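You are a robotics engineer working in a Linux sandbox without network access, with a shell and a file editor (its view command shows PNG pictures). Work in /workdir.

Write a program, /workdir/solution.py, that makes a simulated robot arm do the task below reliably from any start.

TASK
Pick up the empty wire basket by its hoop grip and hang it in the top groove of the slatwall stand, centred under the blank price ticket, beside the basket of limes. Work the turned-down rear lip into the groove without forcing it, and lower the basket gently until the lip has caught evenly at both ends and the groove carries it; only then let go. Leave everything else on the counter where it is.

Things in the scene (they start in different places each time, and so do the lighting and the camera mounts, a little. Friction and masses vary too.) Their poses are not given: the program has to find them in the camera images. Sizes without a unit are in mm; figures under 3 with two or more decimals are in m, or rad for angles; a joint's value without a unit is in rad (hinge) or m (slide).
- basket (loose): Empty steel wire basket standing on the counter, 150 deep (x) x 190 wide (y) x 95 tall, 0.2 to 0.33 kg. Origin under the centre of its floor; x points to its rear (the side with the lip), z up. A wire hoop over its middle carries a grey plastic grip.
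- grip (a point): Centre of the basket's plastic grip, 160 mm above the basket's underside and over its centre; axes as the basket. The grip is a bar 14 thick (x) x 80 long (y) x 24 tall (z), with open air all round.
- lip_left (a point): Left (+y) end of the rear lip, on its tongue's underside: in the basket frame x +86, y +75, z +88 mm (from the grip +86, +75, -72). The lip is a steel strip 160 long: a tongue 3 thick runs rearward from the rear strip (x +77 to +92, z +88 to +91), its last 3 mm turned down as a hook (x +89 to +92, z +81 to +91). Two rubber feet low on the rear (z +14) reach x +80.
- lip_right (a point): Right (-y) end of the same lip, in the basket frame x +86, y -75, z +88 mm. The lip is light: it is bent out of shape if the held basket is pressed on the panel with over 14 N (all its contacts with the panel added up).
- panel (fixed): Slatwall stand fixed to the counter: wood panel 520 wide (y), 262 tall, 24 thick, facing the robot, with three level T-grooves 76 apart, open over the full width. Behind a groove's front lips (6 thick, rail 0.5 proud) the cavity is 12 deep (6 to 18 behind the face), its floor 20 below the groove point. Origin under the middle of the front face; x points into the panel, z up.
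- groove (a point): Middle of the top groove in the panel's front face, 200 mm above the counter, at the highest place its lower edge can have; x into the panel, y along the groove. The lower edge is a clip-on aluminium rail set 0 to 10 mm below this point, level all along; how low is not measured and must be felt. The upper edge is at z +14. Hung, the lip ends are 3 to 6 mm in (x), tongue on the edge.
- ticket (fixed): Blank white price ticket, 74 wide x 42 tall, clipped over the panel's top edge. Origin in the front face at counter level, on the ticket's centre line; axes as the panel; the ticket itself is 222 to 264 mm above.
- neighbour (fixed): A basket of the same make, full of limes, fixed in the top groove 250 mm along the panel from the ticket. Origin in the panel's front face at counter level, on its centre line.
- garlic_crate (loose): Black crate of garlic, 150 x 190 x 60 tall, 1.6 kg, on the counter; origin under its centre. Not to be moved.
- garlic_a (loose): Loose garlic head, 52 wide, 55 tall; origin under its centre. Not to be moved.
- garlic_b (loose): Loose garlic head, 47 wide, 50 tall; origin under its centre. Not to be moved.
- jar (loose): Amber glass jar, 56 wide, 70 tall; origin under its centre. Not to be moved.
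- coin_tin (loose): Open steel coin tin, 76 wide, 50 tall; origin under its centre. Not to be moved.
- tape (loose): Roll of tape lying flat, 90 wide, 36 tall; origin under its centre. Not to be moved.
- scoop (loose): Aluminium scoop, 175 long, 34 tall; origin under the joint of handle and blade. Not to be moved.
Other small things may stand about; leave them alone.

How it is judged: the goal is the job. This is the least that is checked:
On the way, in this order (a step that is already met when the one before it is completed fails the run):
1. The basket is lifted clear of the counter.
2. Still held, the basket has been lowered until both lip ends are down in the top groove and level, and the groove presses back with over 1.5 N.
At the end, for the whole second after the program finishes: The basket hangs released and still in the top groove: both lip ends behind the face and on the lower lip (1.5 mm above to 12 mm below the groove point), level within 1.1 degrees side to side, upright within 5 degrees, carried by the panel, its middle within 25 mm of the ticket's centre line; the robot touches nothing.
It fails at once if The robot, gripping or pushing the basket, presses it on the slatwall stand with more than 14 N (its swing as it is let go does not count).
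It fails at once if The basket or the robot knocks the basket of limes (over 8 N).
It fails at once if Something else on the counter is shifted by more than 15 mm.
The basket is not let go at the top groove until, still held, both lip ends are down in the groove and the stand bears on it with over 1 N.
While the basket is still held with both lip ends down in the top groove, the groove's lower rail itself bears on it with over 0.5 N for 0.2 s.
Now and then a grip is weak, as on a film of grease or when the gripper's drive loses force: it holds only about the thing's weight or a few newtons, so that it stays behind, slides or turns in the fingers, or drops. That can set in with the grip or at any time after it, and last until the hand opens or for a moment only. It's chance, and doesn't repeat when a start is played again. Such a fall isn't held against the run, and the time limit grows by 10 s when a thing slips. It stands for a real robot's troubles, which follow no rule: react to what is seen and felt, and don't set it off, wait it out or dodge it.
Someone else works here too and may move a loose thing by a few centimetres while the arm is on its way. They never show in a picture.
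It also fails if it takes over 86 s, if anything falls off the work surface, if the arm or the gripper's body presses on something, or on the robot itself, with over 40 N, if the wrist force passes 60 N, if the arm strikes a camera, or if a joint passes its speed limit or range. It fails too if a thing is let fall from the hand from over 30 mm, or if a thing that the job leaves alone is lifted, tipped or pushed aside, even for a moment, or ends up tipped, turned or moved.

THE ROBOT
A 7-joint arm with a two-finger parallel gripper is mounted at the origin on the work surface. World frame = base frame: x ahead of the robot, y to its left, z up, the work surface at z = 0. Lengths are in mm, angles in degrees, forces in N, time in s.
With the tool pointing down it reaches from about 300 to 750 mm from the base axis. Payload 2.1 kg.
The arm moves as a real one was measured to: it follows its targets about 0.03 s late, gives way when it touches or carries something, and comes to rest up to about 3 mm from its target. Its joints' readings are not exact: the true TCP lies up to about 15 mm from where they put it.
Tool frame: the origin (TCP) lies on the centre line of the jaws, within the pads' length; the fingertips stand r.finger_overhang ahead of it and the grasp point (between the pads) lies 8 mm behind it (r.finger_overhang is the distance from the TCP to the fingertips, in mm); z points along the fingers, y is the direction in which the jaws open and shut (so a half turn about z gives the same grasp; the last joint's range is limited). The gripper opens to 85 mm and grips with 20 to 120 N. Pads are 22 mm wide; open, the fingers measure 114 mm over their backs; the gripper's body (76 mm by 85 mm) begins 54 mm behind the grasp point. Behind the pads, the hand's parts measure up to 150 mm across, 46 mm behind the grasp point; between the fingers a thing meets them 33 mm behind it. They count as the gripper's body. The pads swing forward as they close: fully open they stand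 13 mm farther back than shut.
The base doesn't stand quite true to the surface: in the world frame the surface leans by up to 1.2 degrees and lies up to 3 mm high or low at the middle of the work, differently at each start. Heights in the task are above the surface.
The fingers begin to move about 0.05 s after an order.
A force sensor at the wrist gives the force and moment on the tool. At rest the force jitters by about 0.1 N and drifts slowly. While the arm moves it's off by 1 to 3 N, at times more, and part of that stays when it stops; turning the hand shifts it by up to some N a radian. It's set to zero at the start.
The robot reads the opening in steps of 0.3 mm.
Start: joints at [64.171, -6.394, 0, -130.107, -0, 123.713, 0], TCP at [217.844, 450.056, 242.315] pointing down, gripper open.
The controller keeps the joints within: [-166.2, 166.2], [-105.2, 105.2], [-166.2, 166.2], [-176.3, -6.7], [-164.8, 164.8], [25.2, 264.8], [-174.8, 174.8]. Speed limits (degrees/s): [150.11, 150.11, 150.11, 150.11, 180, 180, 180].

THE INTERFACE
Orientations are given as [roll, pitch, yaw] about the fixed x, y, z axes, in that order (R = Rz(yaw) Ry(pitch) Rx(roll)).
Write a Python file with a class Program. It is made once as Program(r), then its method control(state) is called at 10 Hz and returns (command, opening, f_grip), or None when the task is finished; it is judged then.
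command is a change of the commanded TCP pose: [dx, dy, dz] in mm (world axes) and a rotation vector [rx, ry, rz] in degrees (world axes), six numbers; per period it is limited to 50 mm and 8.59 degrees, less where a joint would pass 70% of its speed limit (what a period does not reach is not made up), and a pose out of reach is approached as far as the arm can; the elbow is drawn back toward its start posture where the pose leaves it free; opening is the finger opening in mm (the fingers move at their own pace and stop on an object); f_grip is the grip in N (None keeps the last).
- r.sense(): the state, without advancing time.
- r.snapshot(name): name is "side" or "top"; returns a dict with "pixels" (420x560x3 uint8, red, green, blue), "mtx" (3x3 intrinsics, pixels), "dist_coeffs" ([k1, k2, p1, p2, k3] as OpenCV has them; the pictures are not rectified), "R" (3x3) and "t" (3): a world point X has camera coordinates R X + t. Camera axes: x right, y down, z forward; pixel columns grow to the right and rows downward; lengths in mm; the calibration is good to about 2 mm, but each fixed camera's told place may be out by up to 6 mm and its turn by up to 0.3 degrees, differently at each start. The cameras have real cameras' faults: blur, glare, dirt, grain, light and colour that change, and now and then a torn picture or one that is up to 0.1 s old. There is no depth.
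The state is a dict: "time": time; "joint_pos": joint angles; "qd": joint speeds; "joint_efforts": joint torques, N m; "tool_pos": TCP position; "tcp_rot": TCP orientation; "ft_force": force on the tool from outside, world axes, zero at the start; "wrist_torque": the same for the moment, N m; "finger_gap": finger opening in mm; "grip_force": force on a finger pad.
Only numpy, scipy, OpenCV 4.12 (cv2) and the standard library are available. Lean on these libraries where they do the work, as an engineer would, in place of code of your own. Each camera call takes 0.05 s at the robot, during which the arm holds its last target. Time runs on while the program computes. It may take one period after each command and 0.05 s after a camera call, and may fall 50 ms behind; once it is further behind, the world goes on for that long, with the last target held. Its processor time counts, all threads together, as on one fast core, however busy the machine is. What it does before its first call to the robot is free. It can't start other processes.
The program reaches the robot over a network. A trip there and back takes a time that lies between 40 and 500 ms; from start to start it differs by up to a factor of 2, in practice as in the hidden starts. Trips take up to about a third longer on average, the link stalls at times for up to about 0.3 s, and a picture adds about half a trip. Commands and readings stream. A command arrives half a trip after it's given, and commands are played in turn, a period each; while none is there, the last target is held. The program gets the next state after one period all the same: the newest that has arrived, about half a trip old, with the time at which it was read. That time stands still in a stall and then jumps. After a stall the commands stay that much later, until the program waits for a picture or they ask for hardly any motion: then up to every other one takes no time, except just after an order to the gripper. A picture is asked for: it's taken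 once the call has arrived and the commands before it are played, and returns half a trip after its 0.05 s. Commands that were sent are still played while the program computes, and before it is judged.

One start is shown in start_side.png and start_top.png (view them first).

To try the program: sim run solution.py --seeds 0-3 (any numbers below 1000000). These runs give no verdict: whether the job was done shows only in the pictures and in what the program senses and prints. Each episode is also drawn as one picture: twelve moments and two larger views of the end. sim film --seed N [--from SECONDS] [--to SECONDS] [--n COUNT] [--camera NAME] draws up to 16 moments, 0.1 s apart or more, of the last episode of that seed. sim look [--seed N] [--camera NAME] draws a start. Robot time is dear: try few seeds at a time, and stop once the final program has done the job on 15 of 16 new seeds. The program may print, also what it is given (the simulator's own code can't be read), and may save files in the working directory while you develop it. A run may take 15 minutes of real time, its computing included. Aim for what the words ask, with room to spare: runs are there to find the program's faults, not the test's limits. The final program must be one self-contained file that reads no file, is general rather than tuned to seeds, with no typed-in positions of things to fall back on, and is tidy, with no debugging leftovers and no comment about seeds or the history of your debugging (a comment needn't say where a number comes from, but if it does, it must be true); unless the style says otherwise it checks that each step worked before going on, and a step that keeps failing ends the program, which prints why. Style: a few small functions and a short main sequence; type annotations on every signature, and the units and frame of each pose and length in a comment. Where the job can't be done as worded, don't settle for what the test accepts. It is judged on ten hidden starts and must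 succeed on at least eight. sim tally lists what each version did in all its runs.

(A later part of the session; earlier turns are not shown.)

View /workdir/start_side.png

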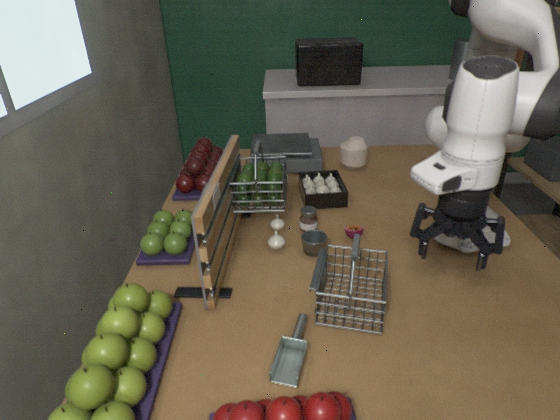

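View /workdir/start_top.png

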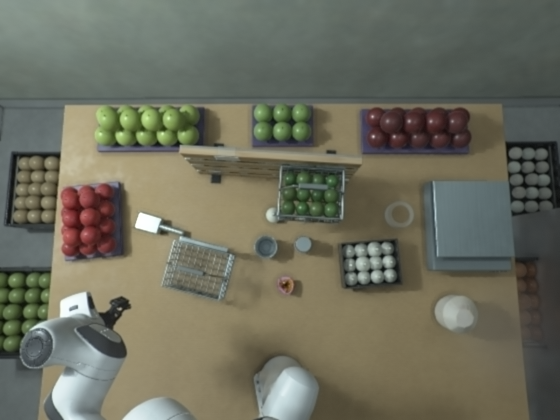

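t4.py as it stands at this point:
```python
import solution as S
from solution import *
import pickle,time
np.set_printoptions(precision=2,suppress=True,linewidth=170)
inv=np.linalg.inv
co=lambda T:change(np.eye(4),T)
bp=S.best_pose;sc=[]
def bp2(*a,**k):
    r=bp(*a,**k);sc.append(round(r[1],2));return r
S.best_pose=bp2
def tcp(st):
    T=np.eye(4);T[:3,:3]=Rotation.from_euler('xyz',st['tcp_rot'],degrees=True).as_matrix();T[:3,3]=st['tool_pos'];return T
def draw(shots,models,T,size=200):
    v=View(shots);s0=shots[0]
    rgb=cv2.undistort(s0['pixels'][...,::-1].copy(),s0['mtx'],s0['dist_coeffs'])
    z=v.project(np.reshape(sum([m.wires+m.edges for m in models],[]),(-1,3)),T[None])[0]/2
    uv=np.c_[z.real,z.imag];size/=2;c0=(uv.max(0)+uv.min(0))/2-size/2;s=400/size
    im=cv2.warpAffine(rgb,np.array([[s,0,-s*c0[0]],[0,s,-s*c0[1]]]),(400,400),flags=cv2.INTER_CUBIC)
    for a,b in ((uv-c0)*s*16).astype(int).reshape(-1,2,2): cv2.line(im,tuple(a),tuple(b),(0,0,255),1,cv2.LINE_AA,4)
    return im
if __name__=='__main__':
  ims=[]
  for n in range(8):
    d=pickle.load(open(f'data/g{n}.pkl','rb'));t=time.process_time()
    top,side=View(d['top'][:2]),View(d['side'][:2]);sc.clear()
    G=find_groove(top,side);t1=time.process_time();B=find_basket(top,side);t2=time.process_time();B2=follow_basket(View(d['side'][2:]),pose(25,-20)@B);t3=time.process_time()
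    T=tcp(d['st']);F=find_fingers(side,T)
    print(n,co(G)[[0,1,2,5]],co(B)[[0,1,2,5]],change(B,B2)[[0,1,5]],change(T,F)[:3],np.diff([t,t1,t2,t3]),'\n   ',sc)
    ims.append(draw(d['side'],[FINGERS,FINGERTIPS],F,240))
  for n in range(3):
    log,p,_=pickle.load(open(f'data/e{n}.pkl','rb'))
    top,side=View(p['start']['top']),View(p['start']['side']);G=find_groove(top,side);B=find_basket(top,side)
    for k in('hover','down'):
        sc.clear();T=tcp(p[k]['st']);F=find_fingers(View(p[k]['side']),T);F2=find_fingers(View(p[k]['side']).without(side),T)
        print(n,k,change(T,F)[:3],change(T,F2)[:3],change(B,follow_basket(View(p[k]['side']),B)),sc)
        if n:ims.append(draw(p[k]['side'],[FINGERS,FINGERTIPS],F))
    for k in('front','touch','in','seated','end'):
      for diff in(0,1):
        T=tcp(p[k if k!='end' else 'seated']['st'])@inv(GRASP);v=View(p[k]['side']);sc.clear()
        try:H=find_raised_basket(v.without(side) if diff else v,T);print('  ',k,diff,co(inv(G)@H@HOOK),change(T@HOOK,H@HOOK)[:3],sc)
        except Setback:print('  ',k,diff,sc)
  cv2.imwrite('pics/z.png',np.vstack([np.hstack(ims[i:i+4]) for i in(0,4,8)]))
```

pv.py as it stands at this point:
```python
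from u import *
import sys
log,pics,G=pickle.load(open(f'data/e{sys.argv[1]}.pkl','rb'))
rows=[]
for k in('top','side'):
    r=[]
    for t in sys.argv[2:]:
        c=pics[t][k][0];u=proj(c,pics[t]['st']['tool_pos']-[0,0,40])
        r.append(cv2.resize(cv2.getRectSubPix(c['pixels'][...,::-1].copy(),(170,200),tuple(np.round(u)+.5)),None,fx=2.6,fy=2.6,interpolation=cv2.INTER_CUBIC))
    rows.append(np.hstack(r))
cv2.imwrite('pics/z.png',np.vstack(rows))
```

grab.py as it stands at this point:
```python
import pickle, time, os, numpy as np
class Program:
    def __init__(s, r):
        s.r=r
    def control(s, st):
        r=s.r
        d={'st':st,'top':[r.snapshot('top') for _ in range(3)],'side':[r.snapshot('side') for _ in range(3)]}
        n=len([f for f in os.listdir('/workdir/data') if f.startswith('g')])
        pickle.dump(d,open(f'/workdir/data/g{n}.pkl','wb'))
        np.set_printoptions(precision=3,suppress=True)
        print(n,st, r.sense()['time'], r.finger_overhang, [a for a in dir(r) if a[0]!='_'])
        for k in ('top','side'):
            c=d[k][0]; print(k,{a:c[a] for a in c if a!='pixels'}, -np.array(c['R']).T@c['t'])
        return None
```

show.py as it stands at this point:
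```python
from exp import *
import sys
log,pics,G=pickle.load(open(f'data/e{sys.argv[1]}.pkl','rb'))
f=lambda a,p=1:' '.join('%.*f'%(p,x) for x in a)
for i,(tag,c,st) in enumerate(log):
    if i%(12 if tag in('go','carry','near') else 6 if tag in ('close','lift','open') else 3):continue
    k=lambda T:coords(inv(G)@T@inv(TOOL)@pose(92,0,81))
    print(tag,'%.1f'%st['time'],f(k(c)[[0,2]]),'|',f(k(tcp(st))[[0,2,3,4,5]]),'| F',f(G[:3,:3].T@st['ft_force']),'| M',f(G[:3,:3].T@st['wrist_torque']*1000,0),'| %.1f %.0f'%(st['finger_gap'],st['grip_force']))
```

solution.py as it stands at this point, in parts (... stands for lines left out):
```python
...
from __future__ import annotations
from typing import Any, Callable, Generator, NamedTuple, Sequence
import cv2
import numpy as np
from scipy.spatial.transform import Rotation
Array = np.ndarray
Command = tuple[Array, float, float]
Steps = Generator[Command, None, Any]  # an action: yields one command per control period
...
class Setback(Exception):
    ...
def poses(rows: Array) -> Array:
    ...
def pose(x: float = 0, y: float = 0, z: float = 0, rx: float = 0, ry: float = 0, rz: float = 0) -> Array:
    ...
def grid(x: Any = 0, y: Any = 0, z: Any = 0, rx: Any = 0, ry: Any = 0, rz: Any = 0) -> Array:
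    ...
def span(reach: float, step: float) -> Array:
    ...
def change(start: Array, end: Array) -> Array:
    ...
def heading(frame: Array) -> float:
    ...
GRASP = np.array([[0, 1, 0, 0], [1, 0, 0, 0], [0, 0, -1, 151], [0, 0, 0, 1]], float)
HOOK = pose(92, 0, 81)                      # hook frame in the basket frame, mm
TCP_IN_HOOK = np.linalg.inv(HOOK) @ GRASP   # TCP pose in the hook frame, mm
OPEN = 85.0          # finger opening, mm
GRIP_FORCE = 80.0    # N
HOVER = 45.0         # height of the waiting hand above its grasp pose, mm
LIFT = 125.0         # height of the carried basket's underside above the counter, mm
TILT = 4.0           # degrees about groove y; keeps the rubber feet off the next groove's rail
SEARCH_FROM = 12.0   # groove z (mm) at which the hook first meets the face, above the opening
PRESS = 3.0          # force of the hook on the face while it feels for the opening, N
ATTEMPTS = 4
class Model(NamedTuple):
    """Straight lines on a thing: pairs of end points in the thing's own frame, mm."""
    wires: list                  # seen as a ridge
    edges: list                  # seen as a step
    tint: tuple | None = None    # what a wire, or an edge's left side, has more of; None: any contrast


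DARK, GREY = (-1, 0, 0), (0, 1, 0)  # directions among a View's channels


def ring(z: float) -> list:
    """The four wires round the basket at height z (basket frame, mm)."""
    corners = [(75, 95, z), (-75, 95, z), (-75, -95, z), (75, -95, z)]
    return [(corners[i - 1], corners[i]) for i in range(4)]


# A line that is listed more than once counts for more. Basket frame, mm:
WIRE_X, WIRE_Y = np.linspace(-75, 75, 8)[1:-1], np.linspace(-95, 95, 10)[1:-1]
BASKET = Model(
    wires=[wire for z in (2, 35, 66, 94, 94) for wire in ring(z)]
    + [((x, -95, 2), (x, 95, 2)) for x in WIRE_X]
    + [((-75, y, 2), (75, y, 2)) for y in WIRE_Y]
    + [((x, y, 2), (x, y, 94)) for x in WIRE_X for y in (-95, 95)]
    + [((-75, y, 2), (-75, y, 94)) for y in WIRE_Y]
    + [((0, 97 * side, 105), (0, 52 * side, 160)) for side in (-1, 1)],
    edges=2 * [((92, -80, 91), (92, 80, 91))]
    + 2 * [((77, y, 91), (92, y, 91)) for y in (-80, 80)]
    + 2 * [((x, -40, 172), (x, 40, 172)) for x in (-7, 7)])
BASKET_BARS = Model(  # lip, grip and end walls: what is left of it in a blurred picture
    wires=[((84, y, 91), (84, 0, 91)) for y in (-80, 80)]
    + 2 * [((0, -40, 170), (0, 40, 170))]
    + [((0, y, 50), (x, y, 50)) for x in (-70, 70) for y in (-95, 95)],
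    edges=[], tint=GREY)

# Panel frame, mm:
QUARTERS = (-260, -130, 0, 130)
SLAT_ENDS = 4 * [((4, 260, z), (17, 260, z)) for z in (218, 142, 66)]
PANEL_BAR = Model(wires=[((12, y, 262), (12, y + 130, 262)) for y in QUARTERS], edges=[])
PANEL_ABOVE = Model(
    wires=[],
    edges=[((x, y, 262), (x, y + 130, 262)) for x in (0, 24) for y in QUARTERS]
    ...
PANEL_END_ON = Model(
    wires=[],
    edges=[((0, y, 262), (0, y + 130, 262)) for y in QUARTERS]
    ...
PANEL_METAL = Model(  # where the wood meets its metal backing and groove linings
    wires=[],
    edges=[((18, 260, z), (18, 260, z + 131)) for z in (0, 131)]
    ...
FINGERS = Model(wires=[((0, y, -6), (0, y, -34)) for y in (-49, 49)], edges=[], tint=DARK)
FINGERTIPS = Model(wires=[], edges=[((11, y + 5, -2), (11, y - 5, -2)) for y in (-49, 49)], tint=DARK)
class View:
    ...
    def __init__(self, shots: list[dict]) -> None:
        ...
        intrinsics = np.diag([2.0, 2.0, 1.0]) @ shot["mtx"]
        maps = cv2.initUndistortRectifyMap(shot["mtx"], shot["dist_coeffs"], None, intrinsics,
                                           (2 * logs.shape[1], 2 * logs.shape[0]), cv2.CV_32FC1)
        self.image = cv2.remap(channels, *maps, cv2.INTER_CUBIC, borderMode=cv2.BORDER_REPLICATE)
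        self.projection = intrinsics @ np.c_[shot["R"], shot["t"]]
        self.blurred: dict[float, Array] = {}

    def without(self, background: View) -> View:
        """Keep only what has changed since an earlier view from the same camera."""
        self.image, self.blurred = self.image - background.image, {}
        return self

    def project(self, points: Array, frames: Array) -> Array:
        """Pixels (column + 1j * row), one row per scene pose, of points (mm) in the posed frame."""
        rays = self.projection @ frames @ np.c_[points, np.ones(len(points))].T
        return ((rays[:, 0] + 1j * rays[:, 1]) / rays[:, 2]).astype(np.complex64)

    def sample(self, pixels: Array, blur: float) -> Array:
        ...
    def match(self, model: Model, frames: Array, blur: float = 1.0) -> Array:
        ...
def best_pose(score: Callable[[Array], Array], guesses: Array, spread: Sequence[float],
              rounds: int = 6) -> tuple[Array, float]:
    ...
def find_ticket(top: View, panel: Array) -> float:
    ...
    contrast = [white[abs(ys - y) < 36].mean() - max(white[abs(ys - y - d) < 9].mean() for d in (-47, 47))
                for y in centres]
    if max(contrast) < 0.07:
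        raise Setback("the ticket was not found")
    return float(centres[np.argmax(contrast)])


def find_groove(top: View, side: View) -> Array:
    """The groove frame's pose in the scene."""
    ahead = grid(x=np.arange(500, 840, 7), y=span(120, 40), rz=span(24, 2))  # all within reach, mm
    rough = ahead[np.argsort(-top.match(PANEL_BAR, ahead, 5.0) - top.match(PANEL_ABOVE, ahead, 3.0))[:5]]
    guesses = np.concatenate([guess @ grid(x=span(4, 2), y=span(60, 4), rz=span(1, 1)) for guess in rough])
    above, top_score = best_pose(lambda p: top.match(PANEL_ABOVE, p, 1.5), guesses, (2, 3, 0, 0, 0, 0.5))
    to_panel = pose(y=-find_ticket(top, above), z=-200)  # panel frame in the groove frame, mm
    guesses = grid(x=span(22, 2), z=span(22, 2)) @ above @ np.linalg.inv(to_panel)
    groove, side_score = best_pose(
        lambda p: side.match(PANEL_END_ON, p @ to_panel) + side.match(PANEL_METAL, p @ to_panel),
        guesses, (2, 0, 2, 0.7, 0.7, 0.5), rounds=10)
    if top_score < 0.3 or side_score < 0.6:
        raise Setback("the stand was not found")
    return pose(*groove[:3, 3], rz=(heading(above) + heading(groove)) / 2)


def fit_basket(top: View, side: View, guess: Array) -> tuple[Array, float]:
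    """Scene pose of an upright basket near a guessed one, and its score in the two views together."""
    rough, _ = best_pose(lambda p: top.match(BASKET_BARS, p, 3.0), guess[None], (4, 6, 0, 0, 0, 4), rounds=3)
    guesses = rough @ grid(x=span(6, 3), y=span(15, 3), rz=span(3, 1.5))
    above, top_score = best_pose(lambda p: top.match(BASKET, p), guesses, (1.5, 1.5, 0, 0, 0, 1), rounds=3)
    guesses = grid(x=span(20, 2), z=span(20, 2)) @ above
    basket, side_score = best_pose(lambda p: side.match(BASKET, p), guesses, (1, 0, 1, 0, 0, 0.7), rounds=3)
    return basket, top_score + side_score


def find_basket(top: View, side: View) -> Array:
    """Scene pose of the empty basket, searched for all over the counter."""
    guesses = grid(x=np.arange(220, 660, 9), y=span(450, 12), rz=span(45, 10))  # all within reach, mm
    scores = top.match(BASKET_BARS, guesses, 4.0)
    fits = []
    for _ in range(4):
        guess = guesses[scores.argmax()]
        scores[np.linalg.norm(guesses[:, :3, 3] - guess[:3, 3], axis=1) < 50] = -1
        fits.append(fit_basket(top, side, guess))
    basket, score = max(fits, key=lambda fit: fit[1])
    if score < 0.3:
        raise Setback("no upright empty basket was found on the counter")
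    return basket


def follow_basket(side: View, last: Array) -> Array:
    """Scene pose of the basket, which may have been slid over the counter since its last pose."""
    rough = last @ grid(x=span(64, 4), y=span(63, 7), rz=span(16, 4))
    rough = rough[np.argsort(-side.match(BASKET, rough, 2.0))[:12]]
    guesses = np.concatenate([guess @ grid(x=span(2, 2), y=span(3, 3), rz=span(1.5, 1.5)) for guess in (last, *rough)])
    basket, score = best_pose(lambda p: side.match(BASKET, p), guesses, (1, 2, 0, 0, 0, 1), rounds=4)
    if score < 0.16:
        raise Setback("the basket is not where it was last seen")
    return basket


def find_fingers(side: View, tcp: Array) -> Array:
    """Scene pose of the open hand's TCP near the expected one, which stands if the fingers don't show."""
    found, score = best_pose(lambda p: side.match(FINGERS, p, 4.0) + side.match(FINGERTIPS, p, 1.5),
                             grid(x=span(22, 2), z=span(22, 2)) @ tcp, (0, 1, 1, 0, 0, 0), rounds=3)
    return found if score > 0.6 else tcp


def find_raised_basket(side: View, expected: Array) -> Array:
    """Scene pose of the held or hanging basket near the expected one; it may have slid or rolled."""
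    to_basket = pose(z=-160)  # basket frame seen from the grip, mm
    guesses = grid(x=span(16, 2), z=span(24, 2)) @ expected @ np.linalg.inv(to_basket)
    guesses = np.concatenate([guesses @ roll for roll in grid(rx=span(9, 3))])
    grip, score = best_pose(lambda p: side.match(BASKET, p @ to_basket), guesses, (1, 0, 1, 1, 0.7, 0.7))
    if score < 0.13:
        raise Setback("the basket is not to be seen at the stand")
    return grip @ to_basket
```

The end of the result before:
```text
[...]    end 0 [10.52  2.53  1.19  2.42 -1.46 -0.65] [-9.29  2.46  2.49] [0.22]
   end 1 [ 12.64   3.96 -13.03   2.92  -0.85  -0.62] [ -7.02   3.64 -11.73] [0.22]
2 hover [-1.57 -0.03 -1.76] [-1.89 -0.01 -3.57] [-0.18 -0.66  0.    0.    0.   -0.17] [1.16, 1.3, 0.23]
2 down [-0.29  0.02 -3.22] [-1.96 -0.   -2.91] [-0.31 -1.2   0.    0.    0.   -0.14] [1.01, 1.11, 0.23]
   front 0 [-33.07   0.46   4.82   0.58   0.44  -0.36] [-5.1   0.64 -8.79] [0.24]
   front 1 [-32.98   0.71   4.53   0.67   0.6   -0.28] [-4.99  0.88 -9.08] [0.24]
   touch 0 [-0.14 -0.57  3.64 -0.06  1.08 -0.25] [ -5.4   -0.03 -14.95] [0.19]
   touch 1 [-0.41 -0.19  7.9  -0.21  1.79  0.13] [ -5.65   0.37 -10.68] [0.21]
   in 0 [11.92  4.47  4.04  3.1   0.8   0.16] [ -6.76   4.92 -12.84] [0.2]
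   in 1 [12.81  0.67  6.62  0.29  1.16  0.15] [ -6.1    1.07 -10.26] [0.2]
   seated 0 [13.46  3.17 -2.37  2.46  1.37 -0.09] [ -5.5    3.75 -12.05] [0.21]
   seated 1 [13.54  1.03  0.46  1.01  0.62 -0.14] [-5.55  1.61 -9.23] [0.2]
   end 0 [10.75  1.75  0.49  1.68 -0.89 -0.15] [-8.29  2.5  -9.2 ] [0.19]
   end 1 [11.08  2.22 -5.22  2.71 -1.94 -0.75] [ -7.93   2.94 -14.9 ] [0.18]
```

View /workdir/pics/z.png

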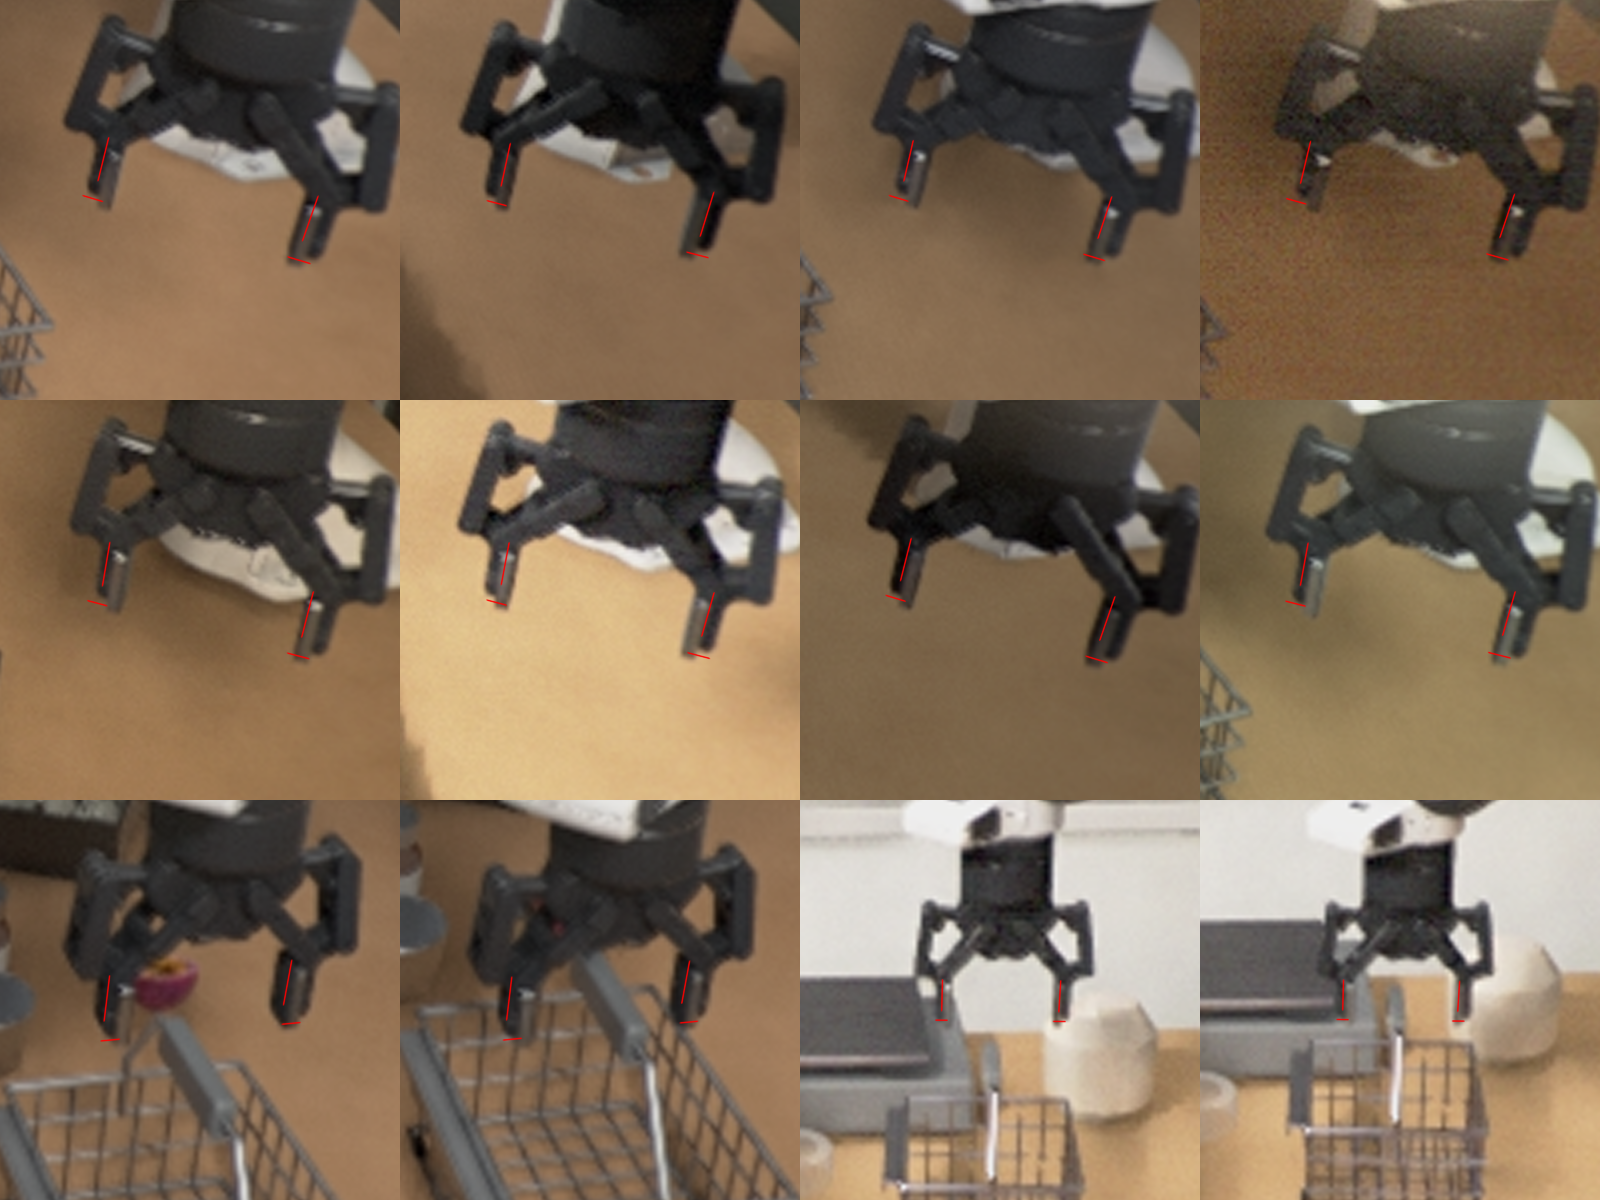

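```bash
cd /workdir; cat > t5.py <<'E'
from t4 import *
h=lambda y,z:[((-75,y,z),(0,y,z)),((0,y,z),(75,y,z))]
R=sum([h(95,z) for z in(2,2,35,66,94,94)],[])+h(-95,94)*2
Ms={'all':BASKET,'rings':Model(R,[]),'ringsgrey':Model(R,[],GREY),'ringsbright':Model(R,[],(1,0,0)),'rest':Model([w for w in BASKET.wires if w[0][0]==w[1][0]],BASKET.edges)}
cols=[(0,0,0),(0,0,255),(0,160,0),(255,0,0),(200,0,200)]
rows=[]
for n,k,dx,dz in((1,'front',-4,0),(1,'in',-5,-1),(2,'front',-5,-9),(2,'in',-6,-9)):
    log,p,_=pickle.load(open(f'data/e{n}.pkl','rb'));side=View(p['start']['side'])
    T=pose(dx,0,dz)@tcp(p[k]['st'])@inv(GRASP);row=[draw(p[k]['side'],[Model([(a,np.add(a,(0,0,.5))) for w in R for a in w],[])],T,220)]
    for diff in(0,1):
        v=View(p[k]['side'])
        if diff:v.without(side)
        im=np.full((400,480,3),255,np.uint8);cv2.line(im,(240,0),(240,400),(200,200,200));cv2.line(im,(0,300),(480,300),(200,200,200))
        zs=span(30,.5)
        for (nm,M),c in zip(Ms.items(),cols):
            s=np.max([v.match(M,grid(x=x,z=zs)@T,1.) for x in span(2,1)],0)
            cv2.polylines(im,[np.c_[240+zs*8,300-s*600].astype(np.int32)],False,c,1,cv2.LINE_AA)
        row.append(im)
    u=v.project(np.array([[0,0,50]]),T[None])[0,0]
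    row.append(cv2.resize(cv2.getRectSubPix((128+200*v.image[...,[0,1,0]]).clip(0,255).astype(np.uint8),(220,220),(float(u.real),float(u.imag))),(400,400)))
    rows.append(np.hstack(row))
cv2.imwrite('pics/z.png',np.vstack(rows))
E
python3 t5.py
```

View /workdir/pics/z.png

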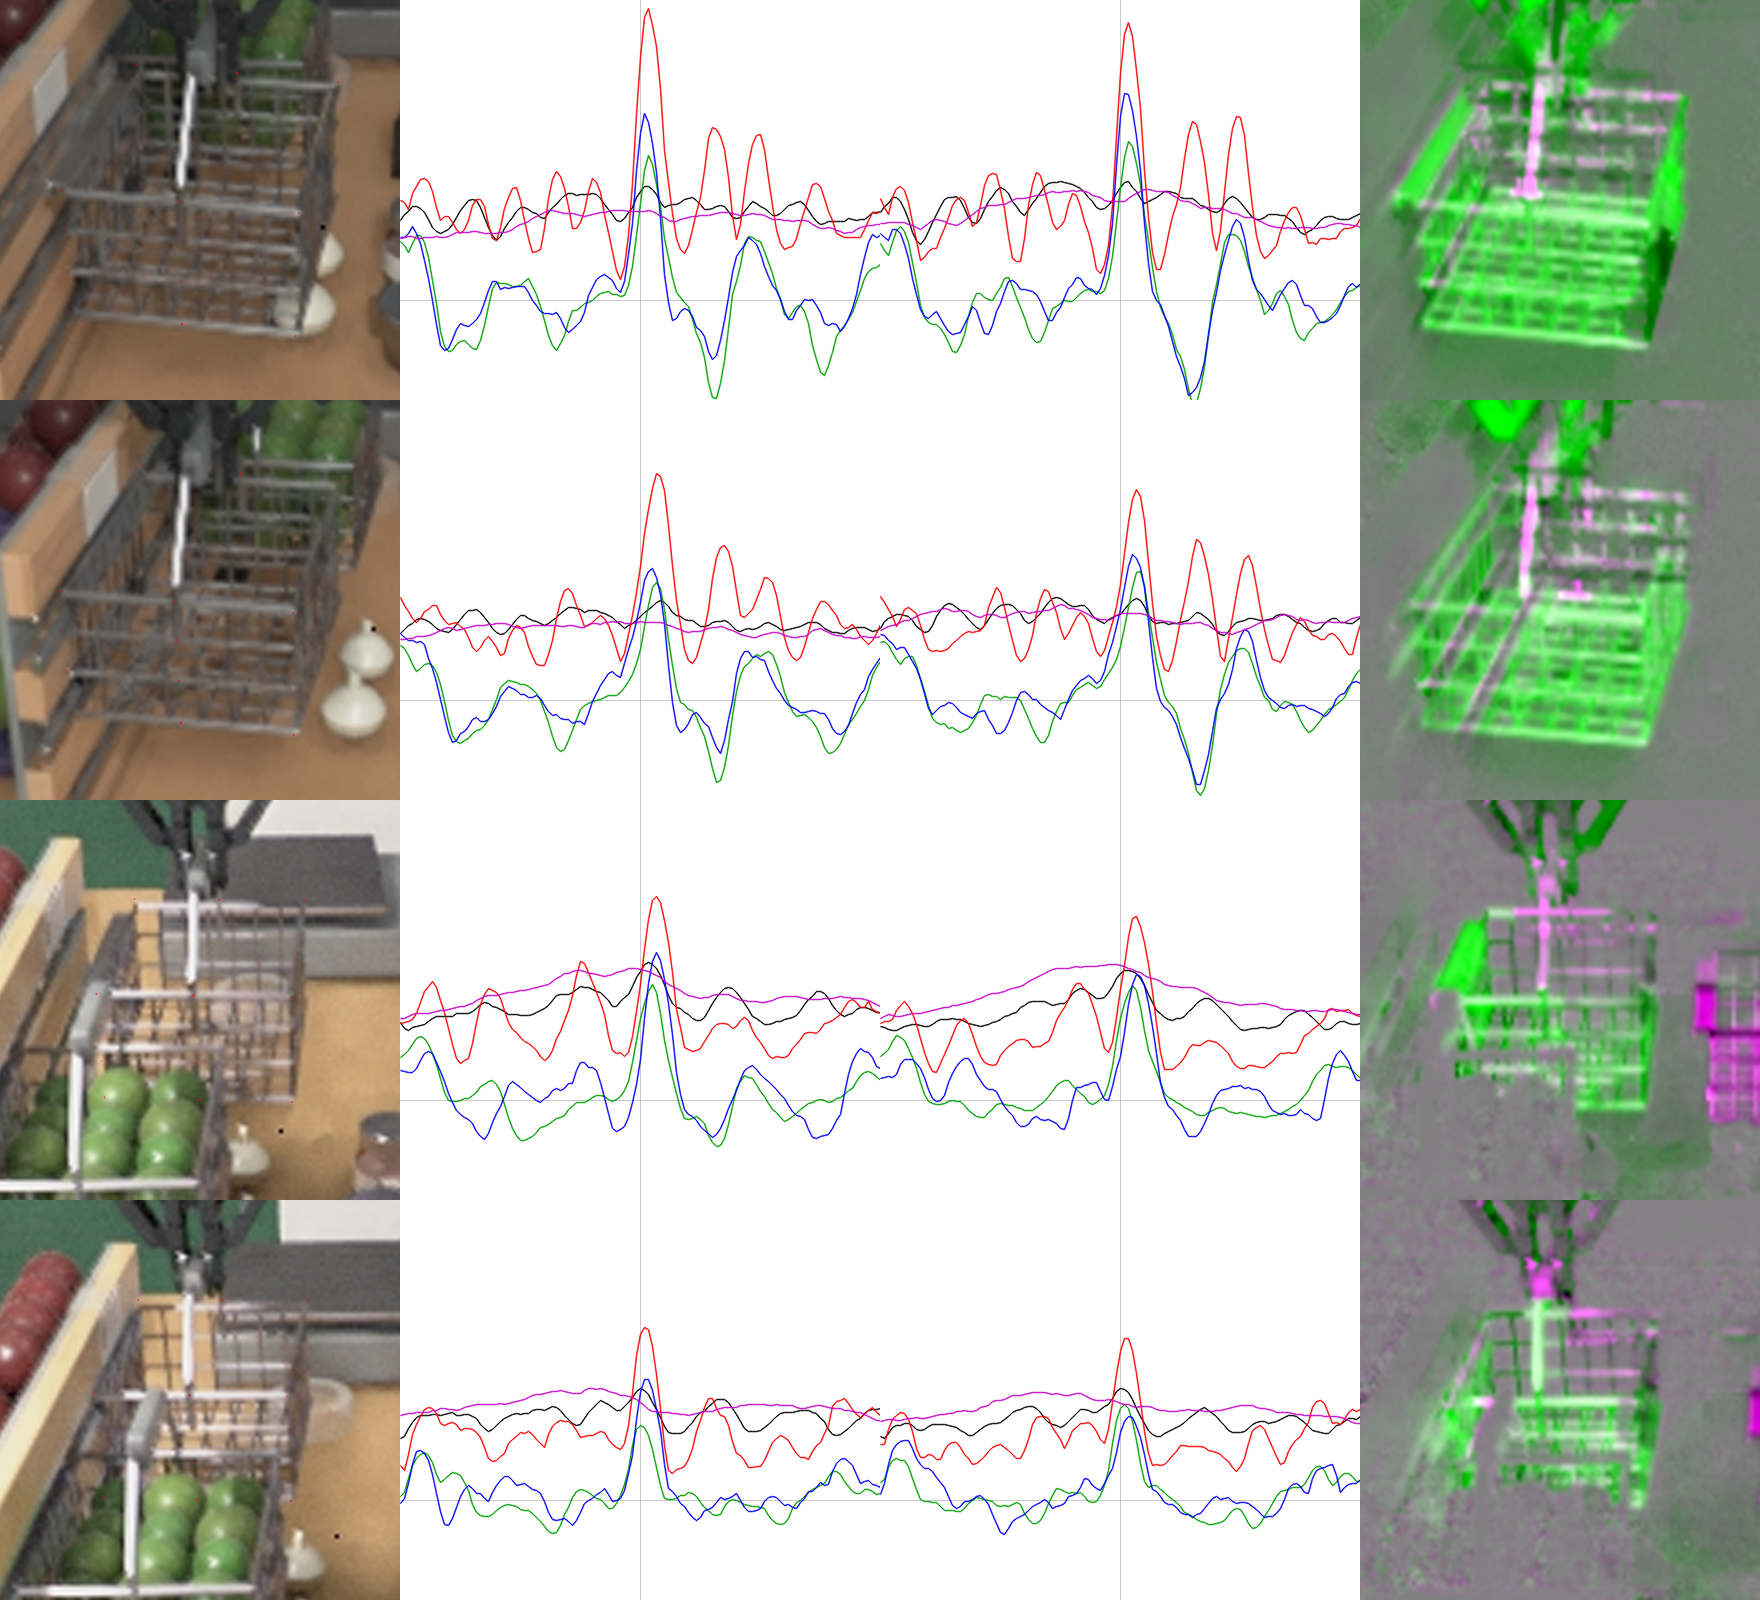

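```bash
cd /workdir; python3 - <<'E'
s=open('solution.py').read()
a=s.index("    def without(");b=s.index("    def project(");s=s[:a]+s[b:]
s=s.replace("BASKET_BARS = Model(",'''BASKET_RINGS = Model(  # the thick wires that face the side camera; they tell the height
    wires=[((x, y, z), (0, y, z)) for x in (-75, 75)
           for y, z in [(95, 35), (95, 66)] + 2 * [(95, 2), (95, 94), (-95, 94)]],
    edges=[], tint=STEEL)
BASKET_BARS = Model(''')
s=s.replace("DARK, GREY = (-1, 0, 0), (0, 1, 0)","DARK, GREY, STEEL = (-1, 0, 0), (0, 1, 0), (0.3, 0.5, 0)")
s=s.replace("def fit_basket(",'''def basket_from_side(side: View, frames: Array, blur: float = 1.0) -> Array:
    """How well the side view shows a basket at each scene pose."""
    return side.match(BASKET, frames, blur) + side.match(BASKET_RINGS, frames, blur)


def fit_basket(''')
s=s.replace("lambda p: side.match(BASKET, p), guesses, (1, 0, 1, 0, 0, 0.7), rounds=3)","lambda p: basket_from_side(side, p), guesses, (1, 0, 1, 0, 0, 0.7), rounds=3)")
s=s.replace("-side.match(BASKET, rough, 2.0)","-basket_from_side(side, rough, 2.0)").replace("lambda p: side.match(BASKET, p)","lambda p: basket_from_side(side, p)").replace("side.match(BASKET, p @ to_basket)","basket_from_side(side, p @ to_basket)")
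s+='''

# ---------------------------------------------------------------- the arm

class Arm:
    """The robot, with its poses in the scene frame."""

    def __init__(self, robot: Any) -> None:
        self.robot = robot
        self.state = robot.sense()
        self.offset = np.zeros(3)  # scene minus world position of the hand or what it holds, mm
        self.target = self.tcp()   # commanded TCP pose, scene
        self.opening = OPEN        # commanded finger opening, mm
        self.watch_grip = False    # whether a failing grip raises a Setback

    def tcp(self) -> Array:
        """Measured TCP pose in the scene."""
        frame = pose(*(self.state["tool_pos"] + self.offset))
        frame[:3, :3] = Rotation.from_euler("xyz", self.state["tcp_rot"], degrees=True).as_matrix()
        return frame

    def correct(self, error: Array) -> None:
        """Take it that the hand is `error` (scene axes, mm) from where it was thought to be."""
        self.offset = self.offset + error
        self.target = pose(*error) @ self.target

    def look(self, camera: str, pictures: int = 2) -> View:
        """The mean of a few pictures."""
        shots = [self.robot.snapshot(camera) for _ in range(pictures)]
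        self.state = self.robot.sense()
        return View(shots)

    def holds(self) -> bool:
        """Whether the fingers are shut on something as thick as the grip."""
        return self.opening == 0 and 9 < self.state["finger_gap"] < 18

    def holds_firmly(self) -> bool:
        """Whether the pads also press about as hard as they were told to."""
        return self.holds() and self.state["grip_force"] > 0.7 * GRIP_FORCE

    def step(self, target: Array) -> Steps:
        """Command a TCP pose (scene) for one period."""
        command, self.target = change(self.target, target), target
        yield command, self.opening, GRIP_FORCE
        if self.watch_grip and not self.holds_firmly():
            raise Setback("the grip has gone weak" if self.holds() else "the basket slipped out")

    def wait(self, seconds: float) -> Steps:
        """Hold still; returns the mean wrist force (N) and moment (N mm) meanwhile, world axes."""
        until, readings = self.state["time"] + seconds, []
        while self.state["time"] < until or len(readings) < 10 * seconds:
            yield from self.step(self.target)
            readings.append(self.wrench())
        return np.mean(readings, axis=0)

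    def wrench(self) -> Array:
        """Wrist force (N) and moment about the sensor (N mm), world axes."""
        return np.r_[self.state["ft_force"], 1000 * np.asarray(self.state["wrist_torque"])]

    def move(self, goal: Array, speed: float = 250, guard: float = 10) -> Steps:
        """Go straight to a TCP pose (scene) at up to `speed` mm/s; a bump of `guard` N stops it."""
        start, way, force = self.target, change(self.target, goal), self.wrench()[:3]
        periods = 3 + int(15 * max(np.linalg.norm(way[:3]) / speed, np.linalg.norm(way[3:]) / 45))
        for u in np.arange(1, periods + 1) / periods:
            part = way * u * u * (3 - 2 * u)
            yield from self.step(pose(*(start[:3, 3] + part[:3]), *part[3:]) @ pose(*-start[:3, 3]) @ start)
            if np.linalg.norm(self.wrench()[:3] - force) > guard:
                raise Setback("the hand bumped into something")
        yield from self.wait(0.3)

    def set_fingers(self, opening: float, speed: float) -> Steps:
        """Bring the finger opening to `opening` mm at `speed` mm/s."""
        gap = self.state["finger_gap"]
        for width in np.linspace(gap, opening, 2 + int(10 * abs(opening - gap) / speed))[1:]:
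            self.opening = float(width)
            yield from self.step(self.target)
        yield from self.wait(0.4)


class Lip:
    """The held basket's lip at the stand: where it is, what it feels, and small moves. Groove frame."""

    SENSOR = pose(z=-250)  # the point that the wrist's moments refer to; tool frame, mm

    def __init__(self, arm: Arm, groove: Array, tare: Array) -> None:
        self.arm, self.groove = arm, groove
        self.tare = tare  # wrist reading with the basket hanging free

    def hook(self, tcp: Array) -> Array:
        """Hook pose in the groove frame that goes with a TCP pose in the scene."""
        return np.linalg.inv(self.groove) @ tcp @ np.linalg.inv(TCP_IN_HOOK)

    def feel(self) -> tuple[Array, Array, Array]:
        """The hook's position (mm), the stand's force on the basket (N) and its moment about the hook (N mm)."""
        tcp = self.arm.tcp()
        position = self.hook(tcp)[:3, 3]
        lever = position - (np.linalg.inv(self.groove) @ tcp @ self.SENSOR)[:3, 3]
        force, moment = (self.arm.wrench() - self.tare).reshape(2, 3) @ self.groove[:3, :3]
        return position, force, moment - np.cross(lever, force)

    def nudge(self, x: float = 0, z: float = 0, rx: float = 0, ry: float = 0, rz: float = 0) -> Steps:
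        """Shift the hook (mm), turn the basket about it (degrees), and wait for a fresh reading."""
        pivot = self.groove @ pose(*self.hook(self.arm.target)[:3, 3])
        motion = pose(np.clip(x, -0.7, 0.7), 0, np.clip(z, -0.6, 0.6), rx, ry, rz)
        read_at = self.arm.state["time"]
        yield from self.arm.step(pivot @ motion @ np.linalg.inv(pivot) @ self.arm.target)
        while self.arm.state["time"] == read_at:
            yield from self.arm.step(self.arm.target)


def give_way(moment: float, load: float) -> float:
    """Turn (degrees a period) that shares a load (N) with this moment (N mm) between the lip's two ends."""
    return float(0.06 * np.clip(moment / (80 * load), -1, 1)) if load > 1.5 else 0.0


# ---------------------------------------------------------------- the steps of the job

def line_up(arm: Arm, basket: Array) -> Steps:
    """Put the open fingers astride the grip; returns the basket's scene pose, as it may have been moved."""
    height = HOVER
    for _ in range(6):
        yield from arm.move(basket @ pose(z=height) @ GRASP, speed=250 if height else 70)
        side = arm.look("side")
        seen = follow_basket(side, basket)
        moved, basket = np.linalg.norm(change(basket, seen)[:3]) > 7, seen
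        if height:
            arm.correct(change(arm.tcp(), find_fingers(side, arm.tcp()))[:3])
        elif moved:
            yield from arm.move(pose(z=HOVER) @ arm.target, speed=100)
        else:
            return basket
        height = HOVER if moved else 0
    raise Setback("the hand could not be lined up with the grip")


def lift(arm: Arm, basket: Array) -> Steps:
    """Grip the basket at its scene pose and lift it; returns its weight (N)."""
    empty = yield from arm.wait(0.3)
    arm.correct(np.array([0, (basket - arm.tcp())[1, 3], 0]))
    yield from arm.set_fingers(24, speed=80)
    yield from arm.set_fingers(0, speed=30)
    arm.watch_grip = True
    yield from arm.move(pose(z=LIFT) @ arm.target, speed=100, guard=20)
    weight = (empty - (yield from arm.wait(0.4)))[2]
    if not 1.0 < weight < 5.5:
        raise Setback(f"the load in the hand weighs {weight:.1f} N, which is not the basket")
    return float(np.clip(weight, 2.0, 3.3))


def sight_basket(arm: Arm) -> float:
    """Correct the held basket's position from the side view; returns its roll in the fingers (degrees)."""
    side = arm.look("side")
    expected = arm.tcp() @ np.linalg.inv(GRASP)
    error = change(expected @ HOOK, find_raised_basket(side, expected) @ HOOK)
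    arm.correct(error[:3] * (1, 0, 1))
    return float(error[3])


def present(arm: Arm, groove: Array, roll: float) -> Steps:
    """Carry the basket to the groove (scene pose), `roll` degrees off level; returns its Lip, just short of the face."""
    yield from arm.move(groove @ pose(-35, 0, SEARCH_FROM, roll, TILT) @ TCP_IN_HOOK)
    if abs(sight_basket(arm)) > 4:
        raise Setback("the basket has turned in the fingers")
    yield from arm.move(groove @ pose(-7, 0, SEARCH_FROM, roll, TILT) @ TCP_IN_HOOK, speed=30, guard=3.5)
    return Lip(arm, groove, (yield from arm.wait(0.5)))


def touch_face(lip: Lip) -> Steps:
    """Advance until the hook touches; returns the groove x (mm) at which it met the face."""
    for _ in range(90):
        position, force, _ = lip.feel()
        if -force[0] > 0.6 * PRESS:
            went_straight_in = position[0] > 7
            return 0.0 if went_straight_in else position[0]
        yield from lip.nudge(x=0.17 * (PRESS + force[0]))
    raise Setback("the hook did not meet the stand")


def work_in(lip: Lip, face: float) -> Steps:
    """Slide the hook down the face (groove x, mm) until it slips into the groove and goes home squarely."""
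    for _ in range(160):
        position, force, moment = lip.feel()
        depth, blocked = position[0] - face, -force[0] > 0.5 * PRESS
        if depth > 11 and -force[0] > 0.7 * PRESS and abs(moment[2]) < 60 * -force[0]:
            return
        if position[2] < -16:
            break
        lean = 3.0 if blocked and depth < 9 else 0.0  # downward, N
        yield from lip.nudge(x=0.17 * (PRESS + force[0]), z=0.11 * (force[2] - lean),
                             rx=give_way(moment[0], force[2]), rz=give_way(moment[2], -force[0]))
    raise Setback("the lip did not go into the groove")


def lower(lip: Lip, weight: float) -> Steps:
    """Lower the hook behind the rail until both ends of the lip share the basket's weight (N)."""
    entry, _, _ = lip.feel()
    depth = entry[0] - 3.0  # groove x (mm) that leaves the rail between the hook and the basket's rear
    load = weight + 1.2     # N
    even_for = 0            # periods
    for _ in range(160):
        position, force, moment = lip.feel()
        even = force[2] > weight + 0.4 and abs(moment[0]) < 40 * force[2]
        even_for = even_for + 1 if even else 0
        if even_for >= 6:
            break
        yield from lip.nudge(x=0.2 * (depth - position[0]) if force[2] < 1.5 else 0.1 * force[0],
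                             z=0.1 * (force[2] - load), rx=give_way(moment[0], force[2]))
    else:
        raise Setback("the lip did not come to rest evenly on the rail")
    if entry[2] - position[2] < 6.5:
        raise Setback("the hook did not drop behind the rail")
    for _ in range(12):  # back toward upright, so that it hardly swings when let go
        _, force, moment = lip.feel()
        yield from lip.nudge(x=0.1 * force[0], z=0.1 * (force[2] - load),
                             rx=give_way(moment[0], force[2]), ry=-0.75 * TILT / 12)
    yield from lip.arm.wait(0.4)
    if lip.feel()[1][2] < 0.8 * weight:
        raise Setback("the groove does not carry the basket")


def let_go(arm: Arm, groove: Array) -> Steps:
    """Open, lift the hand clear, and look whether the basket hangs in the groove (scene pose)."""
    expected = arm.tcp() @ np.linalg.inv(TCP_IN_HOOK) @ pose(ry=-0.25 * TILT) @ np.linalg.inv(HOOK)
    arm.watch_grip = False
    yield from arm.set_fingers(50, speed=30)
    yield from arm.move(pose(z=80) @ arm.target, speed=100)
    hanging = find_raised_basket(arm.look("side"), expected)
    if np.linalg.norm(change(expected @ HOOK, hanging @ HOOK)[:3]) > 15:
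        raise Setback("the basket did not stay where it was hung")


def back_out(lip: Lip) -> Steps:
    """Ease the hook up and away from the stand, wherever it is caught."""
    for _ in range(120):
        position, force, _ = lip.feel()
        if position[0] < -5 or not lip.arm.holds():
            return
        yield from lip.nudge(x=0.25 * (force[0] - 2.0), z=0.2 * (force[2] + 2.0) if force[0] > 0.8 else 0.0)
    raise Setback("the lip is stuck in the groove")


def put_back(arm: Arm, basket: Array) -> Steps:
    """Stand the held basket where it was picked up (scene pose)."""
    height = arm.target[2, 3] - (basket @ GRASP)[2, 3]
    yield from arm.move(basket @ pose(z=height) @ GRASP)
    yield from arm.move(basket @ pose(z=min(height, 35)) @ GRASP, speed=120, guard=25)
    hanging = arm.wrench()[2]
    while arm.holds() and arm.wrench()[2] - hanging < 3.5 and arm.target[2, 3] > (basket @ GRASP)[2, 3] - 2:
        yield from arm.step(pose(z=-1.5) @ arm.target)


def hang_basket(arm: Arm) -> Steps:
    """The job. After a setback the basket is stood down, found and gripped afresh."""
    home = arm.target  # TCP pose (scene) from which both cameras see the whole counter
    top, side = arm.look("top"), arm.look("side")
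    groove, basket = find_groove(top, side), find_basket(top, side)
    for _ in range(ATTEMPTS):
        lip, offset = None, arm.offset
        try:
            basket = yield from line_up(arm, basket)
            offset = arm.offset
            weight = yield from lift(arm, basket)
            lip = yield from present(arm, groove, 0)
            face = yield from touch_face(lip)
            yield from work_in(lip, face)
            yield from lower(lip, weight)
            yield from let_go(arm, groove)
            print("The basket hangs in the top groove.")
            return
        except Setback as reason:
            print(f"Setback at {arm.state['time']:.1f} s: {reason}.")
        arm.watch_grip = False
        if lip:
            yield from back_out(lip)
        arm.correct(offset - arm.offset)
        if arm.holds():
            yield from put_back(arm, basket)
        yield from arm.set_fingers(OPEN, speed=100)
        yield from arm.move(pose(z=HOVER) @ arm.target, speed=100)
        try:
            basket = follow_basket(arm.look("side"), basket)
        except Setback:
            yield from arm.move(home)
            basket = find_basket(arm.look("top"), arm.look("side"))
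    raise Setback(f"{ATTEMPTS} attempts have failed")


class Program:
    """Plays the job, one command per control period."""

    def __init__(self, r: Any) -> None:
        self.arm = Arm(r)
        self.job = hang_basket(self.arm)

    def control(self, state: dict) -> Command | None:
        self.arm.state = state
        try:
            return next(self.job, None)
        except Setback as reason:
            print(f"Giving up: {reason}.")
            return None
'''
open('solution.py','w').write(s)
t=open('t4.py').read()
t=t.replace(".without(side),T)\n",",T)\n").replace("for diff in(0,1):","for diff in(0,):")
open('t4.py','w').write(t)
E
python3 t4.py
cat > tail.py <<'E'


# ---- development logging
import pickle as _pk, os as _os
np.set_printoptions(precision=1,suppress=True,linewidth=170)
_L={'log':[],'pics':[],'G':None};_sc=[]
class _R:
    def __init__(s,r):s.r=r
    def sense(s):return s.r.sense()
    def snapshot(s,k):
        p=s.r.snapshot(k);_L['pics'].append((k,len(_L['log']),p));return p
_bp=best_pose
def best_pose(*a,**k):
    r=_bp(*a,**k);_sc.append(round(r[1],2));return r
def _wrap(f):
    def g(*a):
        _sc.clear()
        try:r=f(*a)
        except Setback:print(f.__name__,'FAILED',_sc);raise
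        if f.__name__=='find_groove':_L['G']=r
        ref=a[1] if isinstance(a[1],np.ndarray) else np.eye(4)
        print(f.__name__,change(ref,r),_sc,change(np.eye(4),np.linalg.inv(_L['G'])@r@HOOK) if 'raised' in f.__name__ else '');return r
    return g
for _n in('find_groove','find_basket','follow_basket','find_fingers','find_raised_basket'):globals()[_n]=_wrap(globals()[_n])
_fe=Lip.feel;_last=[None]
def _feel(s):
    _last[0]=_fe(s);return _last[0]
Lip.feel=_feel
_P=Program
class Program(_P):
    def __init__(s,r):
        super().__init__(_R(r));s.tag=''
    def fault(s,st):return st
    def fault2(s,c):return c
    def control(s,st):
        _last[0]=None;c=s.fault2(super().control(s.fault(st)))
        g=s.job.gi_yieldfrom;tag='end'
        while g is not None and g.__name__ not in('step','wait','move','nudge','set_fingers'):tag=g.__name__;g=g.gi_yieldfrom
        if tag!=s.tag:print('>%s %.1f'%(tag,st['time']),*(_last[0] or ()));s.t0=st['time']
        s.tag=tag;_L['log'].append((tag,s.arm.target,s.arm.tcp(),st,_last[0]))
        if c is None or 85<st['time']<85.2:
            n=len([f for f in _os.listdir('/workdir/data') if f[0]=='r']);print('saved r%d'%n)
            _pk.dump(_L,open(f'/workdir/data/r{n}.pkl','wb'))
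        return c
E
cat > show.py <<'E'
from solution import *
import sys,pickle
L=pickle.load(open(f'data/r{sys.argv[1]}.pkl','rb'));G=L['G'];inv=np.linalg.inv
t0,t1,k=map(float,sys.argv[2:5])
f=lambda a,p=1:' '.join('%.*f'%(p,x) for x in a)
for i,(tag,c,m,st,fe) in enumerate(L['log']):
    if i%k or not t0<=st['time']<=t1:continue
    h=lambda T:change(np.eye(4),inv(G)@T@inv(TCP_IN_HOOK))
    print(tag[:6],'%.1f'%st['time'],f(h(c)[[0,2]]),'|',f(h(m)[[0,2,3,4,5]]),'|',('F '+f(fe[1])+' M '+f(fe[2],0)) if fe else 'raw '+f(st['ft_force']),'| %.1f %.0f'%(st['finger_gap'],st['grip_force']))
E
```

```text
0 [707.89 106.68 200.3   -6.59] [343.36 303.75  10.21  12.58] [ 1.21  0.28 -0.17] [3.81 0.09 2.37] [0.48 0.47 0.43] 
    [0.53, 1.0, 0.29, 0.24, 0.44, 0.2, 0.14, 0.22, 0.14, 0.14, 0.2, 0.14, 0.06, 0.05, 0.44, 0.85]
1 [677.94 169.05 201.05   6.2 ] [ 357.6  -294.43    7.48  -11.22] [-0.    0.03  0.23] [ 0.28 -0.14  2.53] [0.31 0.38 0.27] 
    [0.6, 1.1, 0.26, 0.19, 0.38, 0.22, 0.11, 0.21, 0.13, 0.07, 0.05, 0.12, 0.14, 0.29, 0.37, 1.13]
2 [696.64 104.96 198.31  -6.07] [370.97 290.28   3.27  15.64] [-0.19 -0.1  -0.18] [ 8.03 -0.01 -1.06] [0.32 0.42 0.29] 
    [0.58, 1.07, 0.31, 0.2, 0.37, 0.21, 0.13, 0.21, 0.19, 0.07, 0.06, 0.16, 0.18, 0.24, 0.37, 0.66]
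3 [720.77 132.67 199.08  -5.64] [372.99 314.85  10.07  16.6 ] [-0.03 -0.71  0.61] [7.95 0.03 6.22] [0.33 0.4  0.36] 
    [0.57, 1.06, 0.24, 0.25, 0.33, 0.21, 0.16, 0.28, 0.15, 0.12, 0.21, 0.17, 0.12, 0.17, 0.32, 0.76]
4 [667.17 100.58 203.04   0.73] [ 361.41 -284.49   -4.08   -7.89] [ 0.06 -0.2   0.02] [ 4.4  -0.19  2.73] [0.33 0.41 0.28] 
    [0.56, 1.17, 0.26, 0.22, 0.62, 0.14, 0.19, 0.26, 0.19, 0.16, 0.34, 0.14, 0.1, 0.07, 0.62, 0.61]
5 [ 695.13 -104.08  195.97   -3.45] [ 359.03 -280.22   -5.57   -3.71] [ 0.08 -0.12  0.05] [-1.2  -0.39  1.31] [0.32 0.41 0.28] 
    [0.57, 1.09, 0.25, 0.16, 0.37, 0.22, 0.1, 0.23, 0.16, 0.1, 0.24, 0.17, 0.15, 0.17, 0.36, 0.93]
6 [ 687.54 -138.81  202.15   -1.58] [374.07 305.23   5.22 -15.4 ] [-0.14 -0.06  0.05] [-0.67  0.33  0.18] [0.33 0.4  0.29] 
    [0.57, 1.1, 0.36, 0.19, 0.53, 0.2, 0.18, 0.16, 0.18, 0.1, 0.21, 0.11, 0.04, 0.06, 0.54, 0.96]
7 [702.57 157.37 204.47  -3.34] [357.87 289.43   3.53  16.59] [-0.36 -0.21 -0.07] [5.54 0.22 5.33] [0.33 0.43 0.31] 
    [0.55, 1.0, 0.29, 0.24, 0.46, 0.2, 0.17, 0.23, 0.21, 0.14, 0.27, 0.17, 0.07, 0.05, 0.46, 0.65]
0 hover [ 1.48 -0.11 -1.04] [ 1.48 -0.11 -1.04] [ 0.01 -0.09  0.    0.    0.    0.01] [1.29, 1.29, 0.45]
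0 down [ 1.2  -0.17  1.28] [ 1.2  -0.17  1.28] [-0.18 -0.01  0.    0.    0.   -0.05] [1.27, 1.27, 0.45]
   front 0 [-12.77  12.56  29.83   6.27   1.4    0.96] [ 3.77 10.7  19.23] [0.21]
   touch 0 [ 2.85 -4.64 10.34 -3.22  0.86 -1.09] [-0.47 -6.15  9.58] [0.15]
   in 0 [24.13 -7.57 -0.84 -6.32  1.54  0.88] [-18.44  -6.93  -1.18] [0.15]
   seated 0 [ 29.17   2.67 -37.87   1.05   1.05   0.06] [-9.8   2.04 -8.56] [0.13]
   end 0 [32.89  3.16 -9.16  0.95  0.9   0.17] [-6.05  2.1  20.15] [0.15]
1 hover [ 1.49 -0.11 -1.13] [ 1.49 -0.11 -1.13] [ 0.01 -0.09  0.    0.    0.    0.01] [1.28, 1.28, 0.45]
1 down [ 1.15 -0.18  1.25] [ 1.15 -0.18  1.25] [ 0.05 -0.03  0.    0.    0.    0.05] [1.26, 1.26, 0.44]
   front 0 [-25.83  -1.32   8.99  -1.38   0.26   0.19] [-10.39  -1.52   0.55] [0.41]
   touch 0 [ 4.73 -1.77  5.55 -1.53  0.63 -0.06] [-9.08 -1.92 -0.42] [0.42]
   in 0 [ 5.35 -4.46  3.28 -1.48  2.45 -1.33] [-15.49  -3.52  -2.95] [0.4]
   seated 0 [ 8.35 -3.98 -3.24 -1.22  1.74 -1.6 ] [-12.19  -3.76  -1.94] [0.42]
   end 0 [ 7.45  0.14  0.04  2.64 -1.05 -1.98] [-12.62   0.44   1.34] [0.52]
2 hover [-1.57 -0.03 -1.76] [-1.57 -0.03 -1.76] [-0.05  0.14  0.    0.    0.   -0.17] [1.16, 1.16, 0.34]
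2 down [-0.29  0.02 -3.22] [-0.29  0.02 -3.22] [ 0.05 -0.48  0.    0.    0.    0.02] [1.01, 1.01, 0.33]
   front 0 [-33.27   2.96   2.95   2.3    0.54  -0.28] [ -5.15   3.15 -10.66] [0.41]
   touch 0 [ -0.18 -15.18  16.89 -10.13   2.44  -0.65] [ -6.33 -14.61  -1.7 ] [0.28]
   in 0 [11.43  1.19  7.07  0.16  0.75  0.67] [-7.45  1.67 -9.81] [0.33]
   seated 0 [13.22  2.91 -1.65  2.2   0.92 -0.01] [ -5.75   3.51 -11.33] [0.35]
   end 0 [10.11  5.16 -0.47  4.75 -1.81 -0.39] [ -8.73   5.95 -10.15] [0.3]
```

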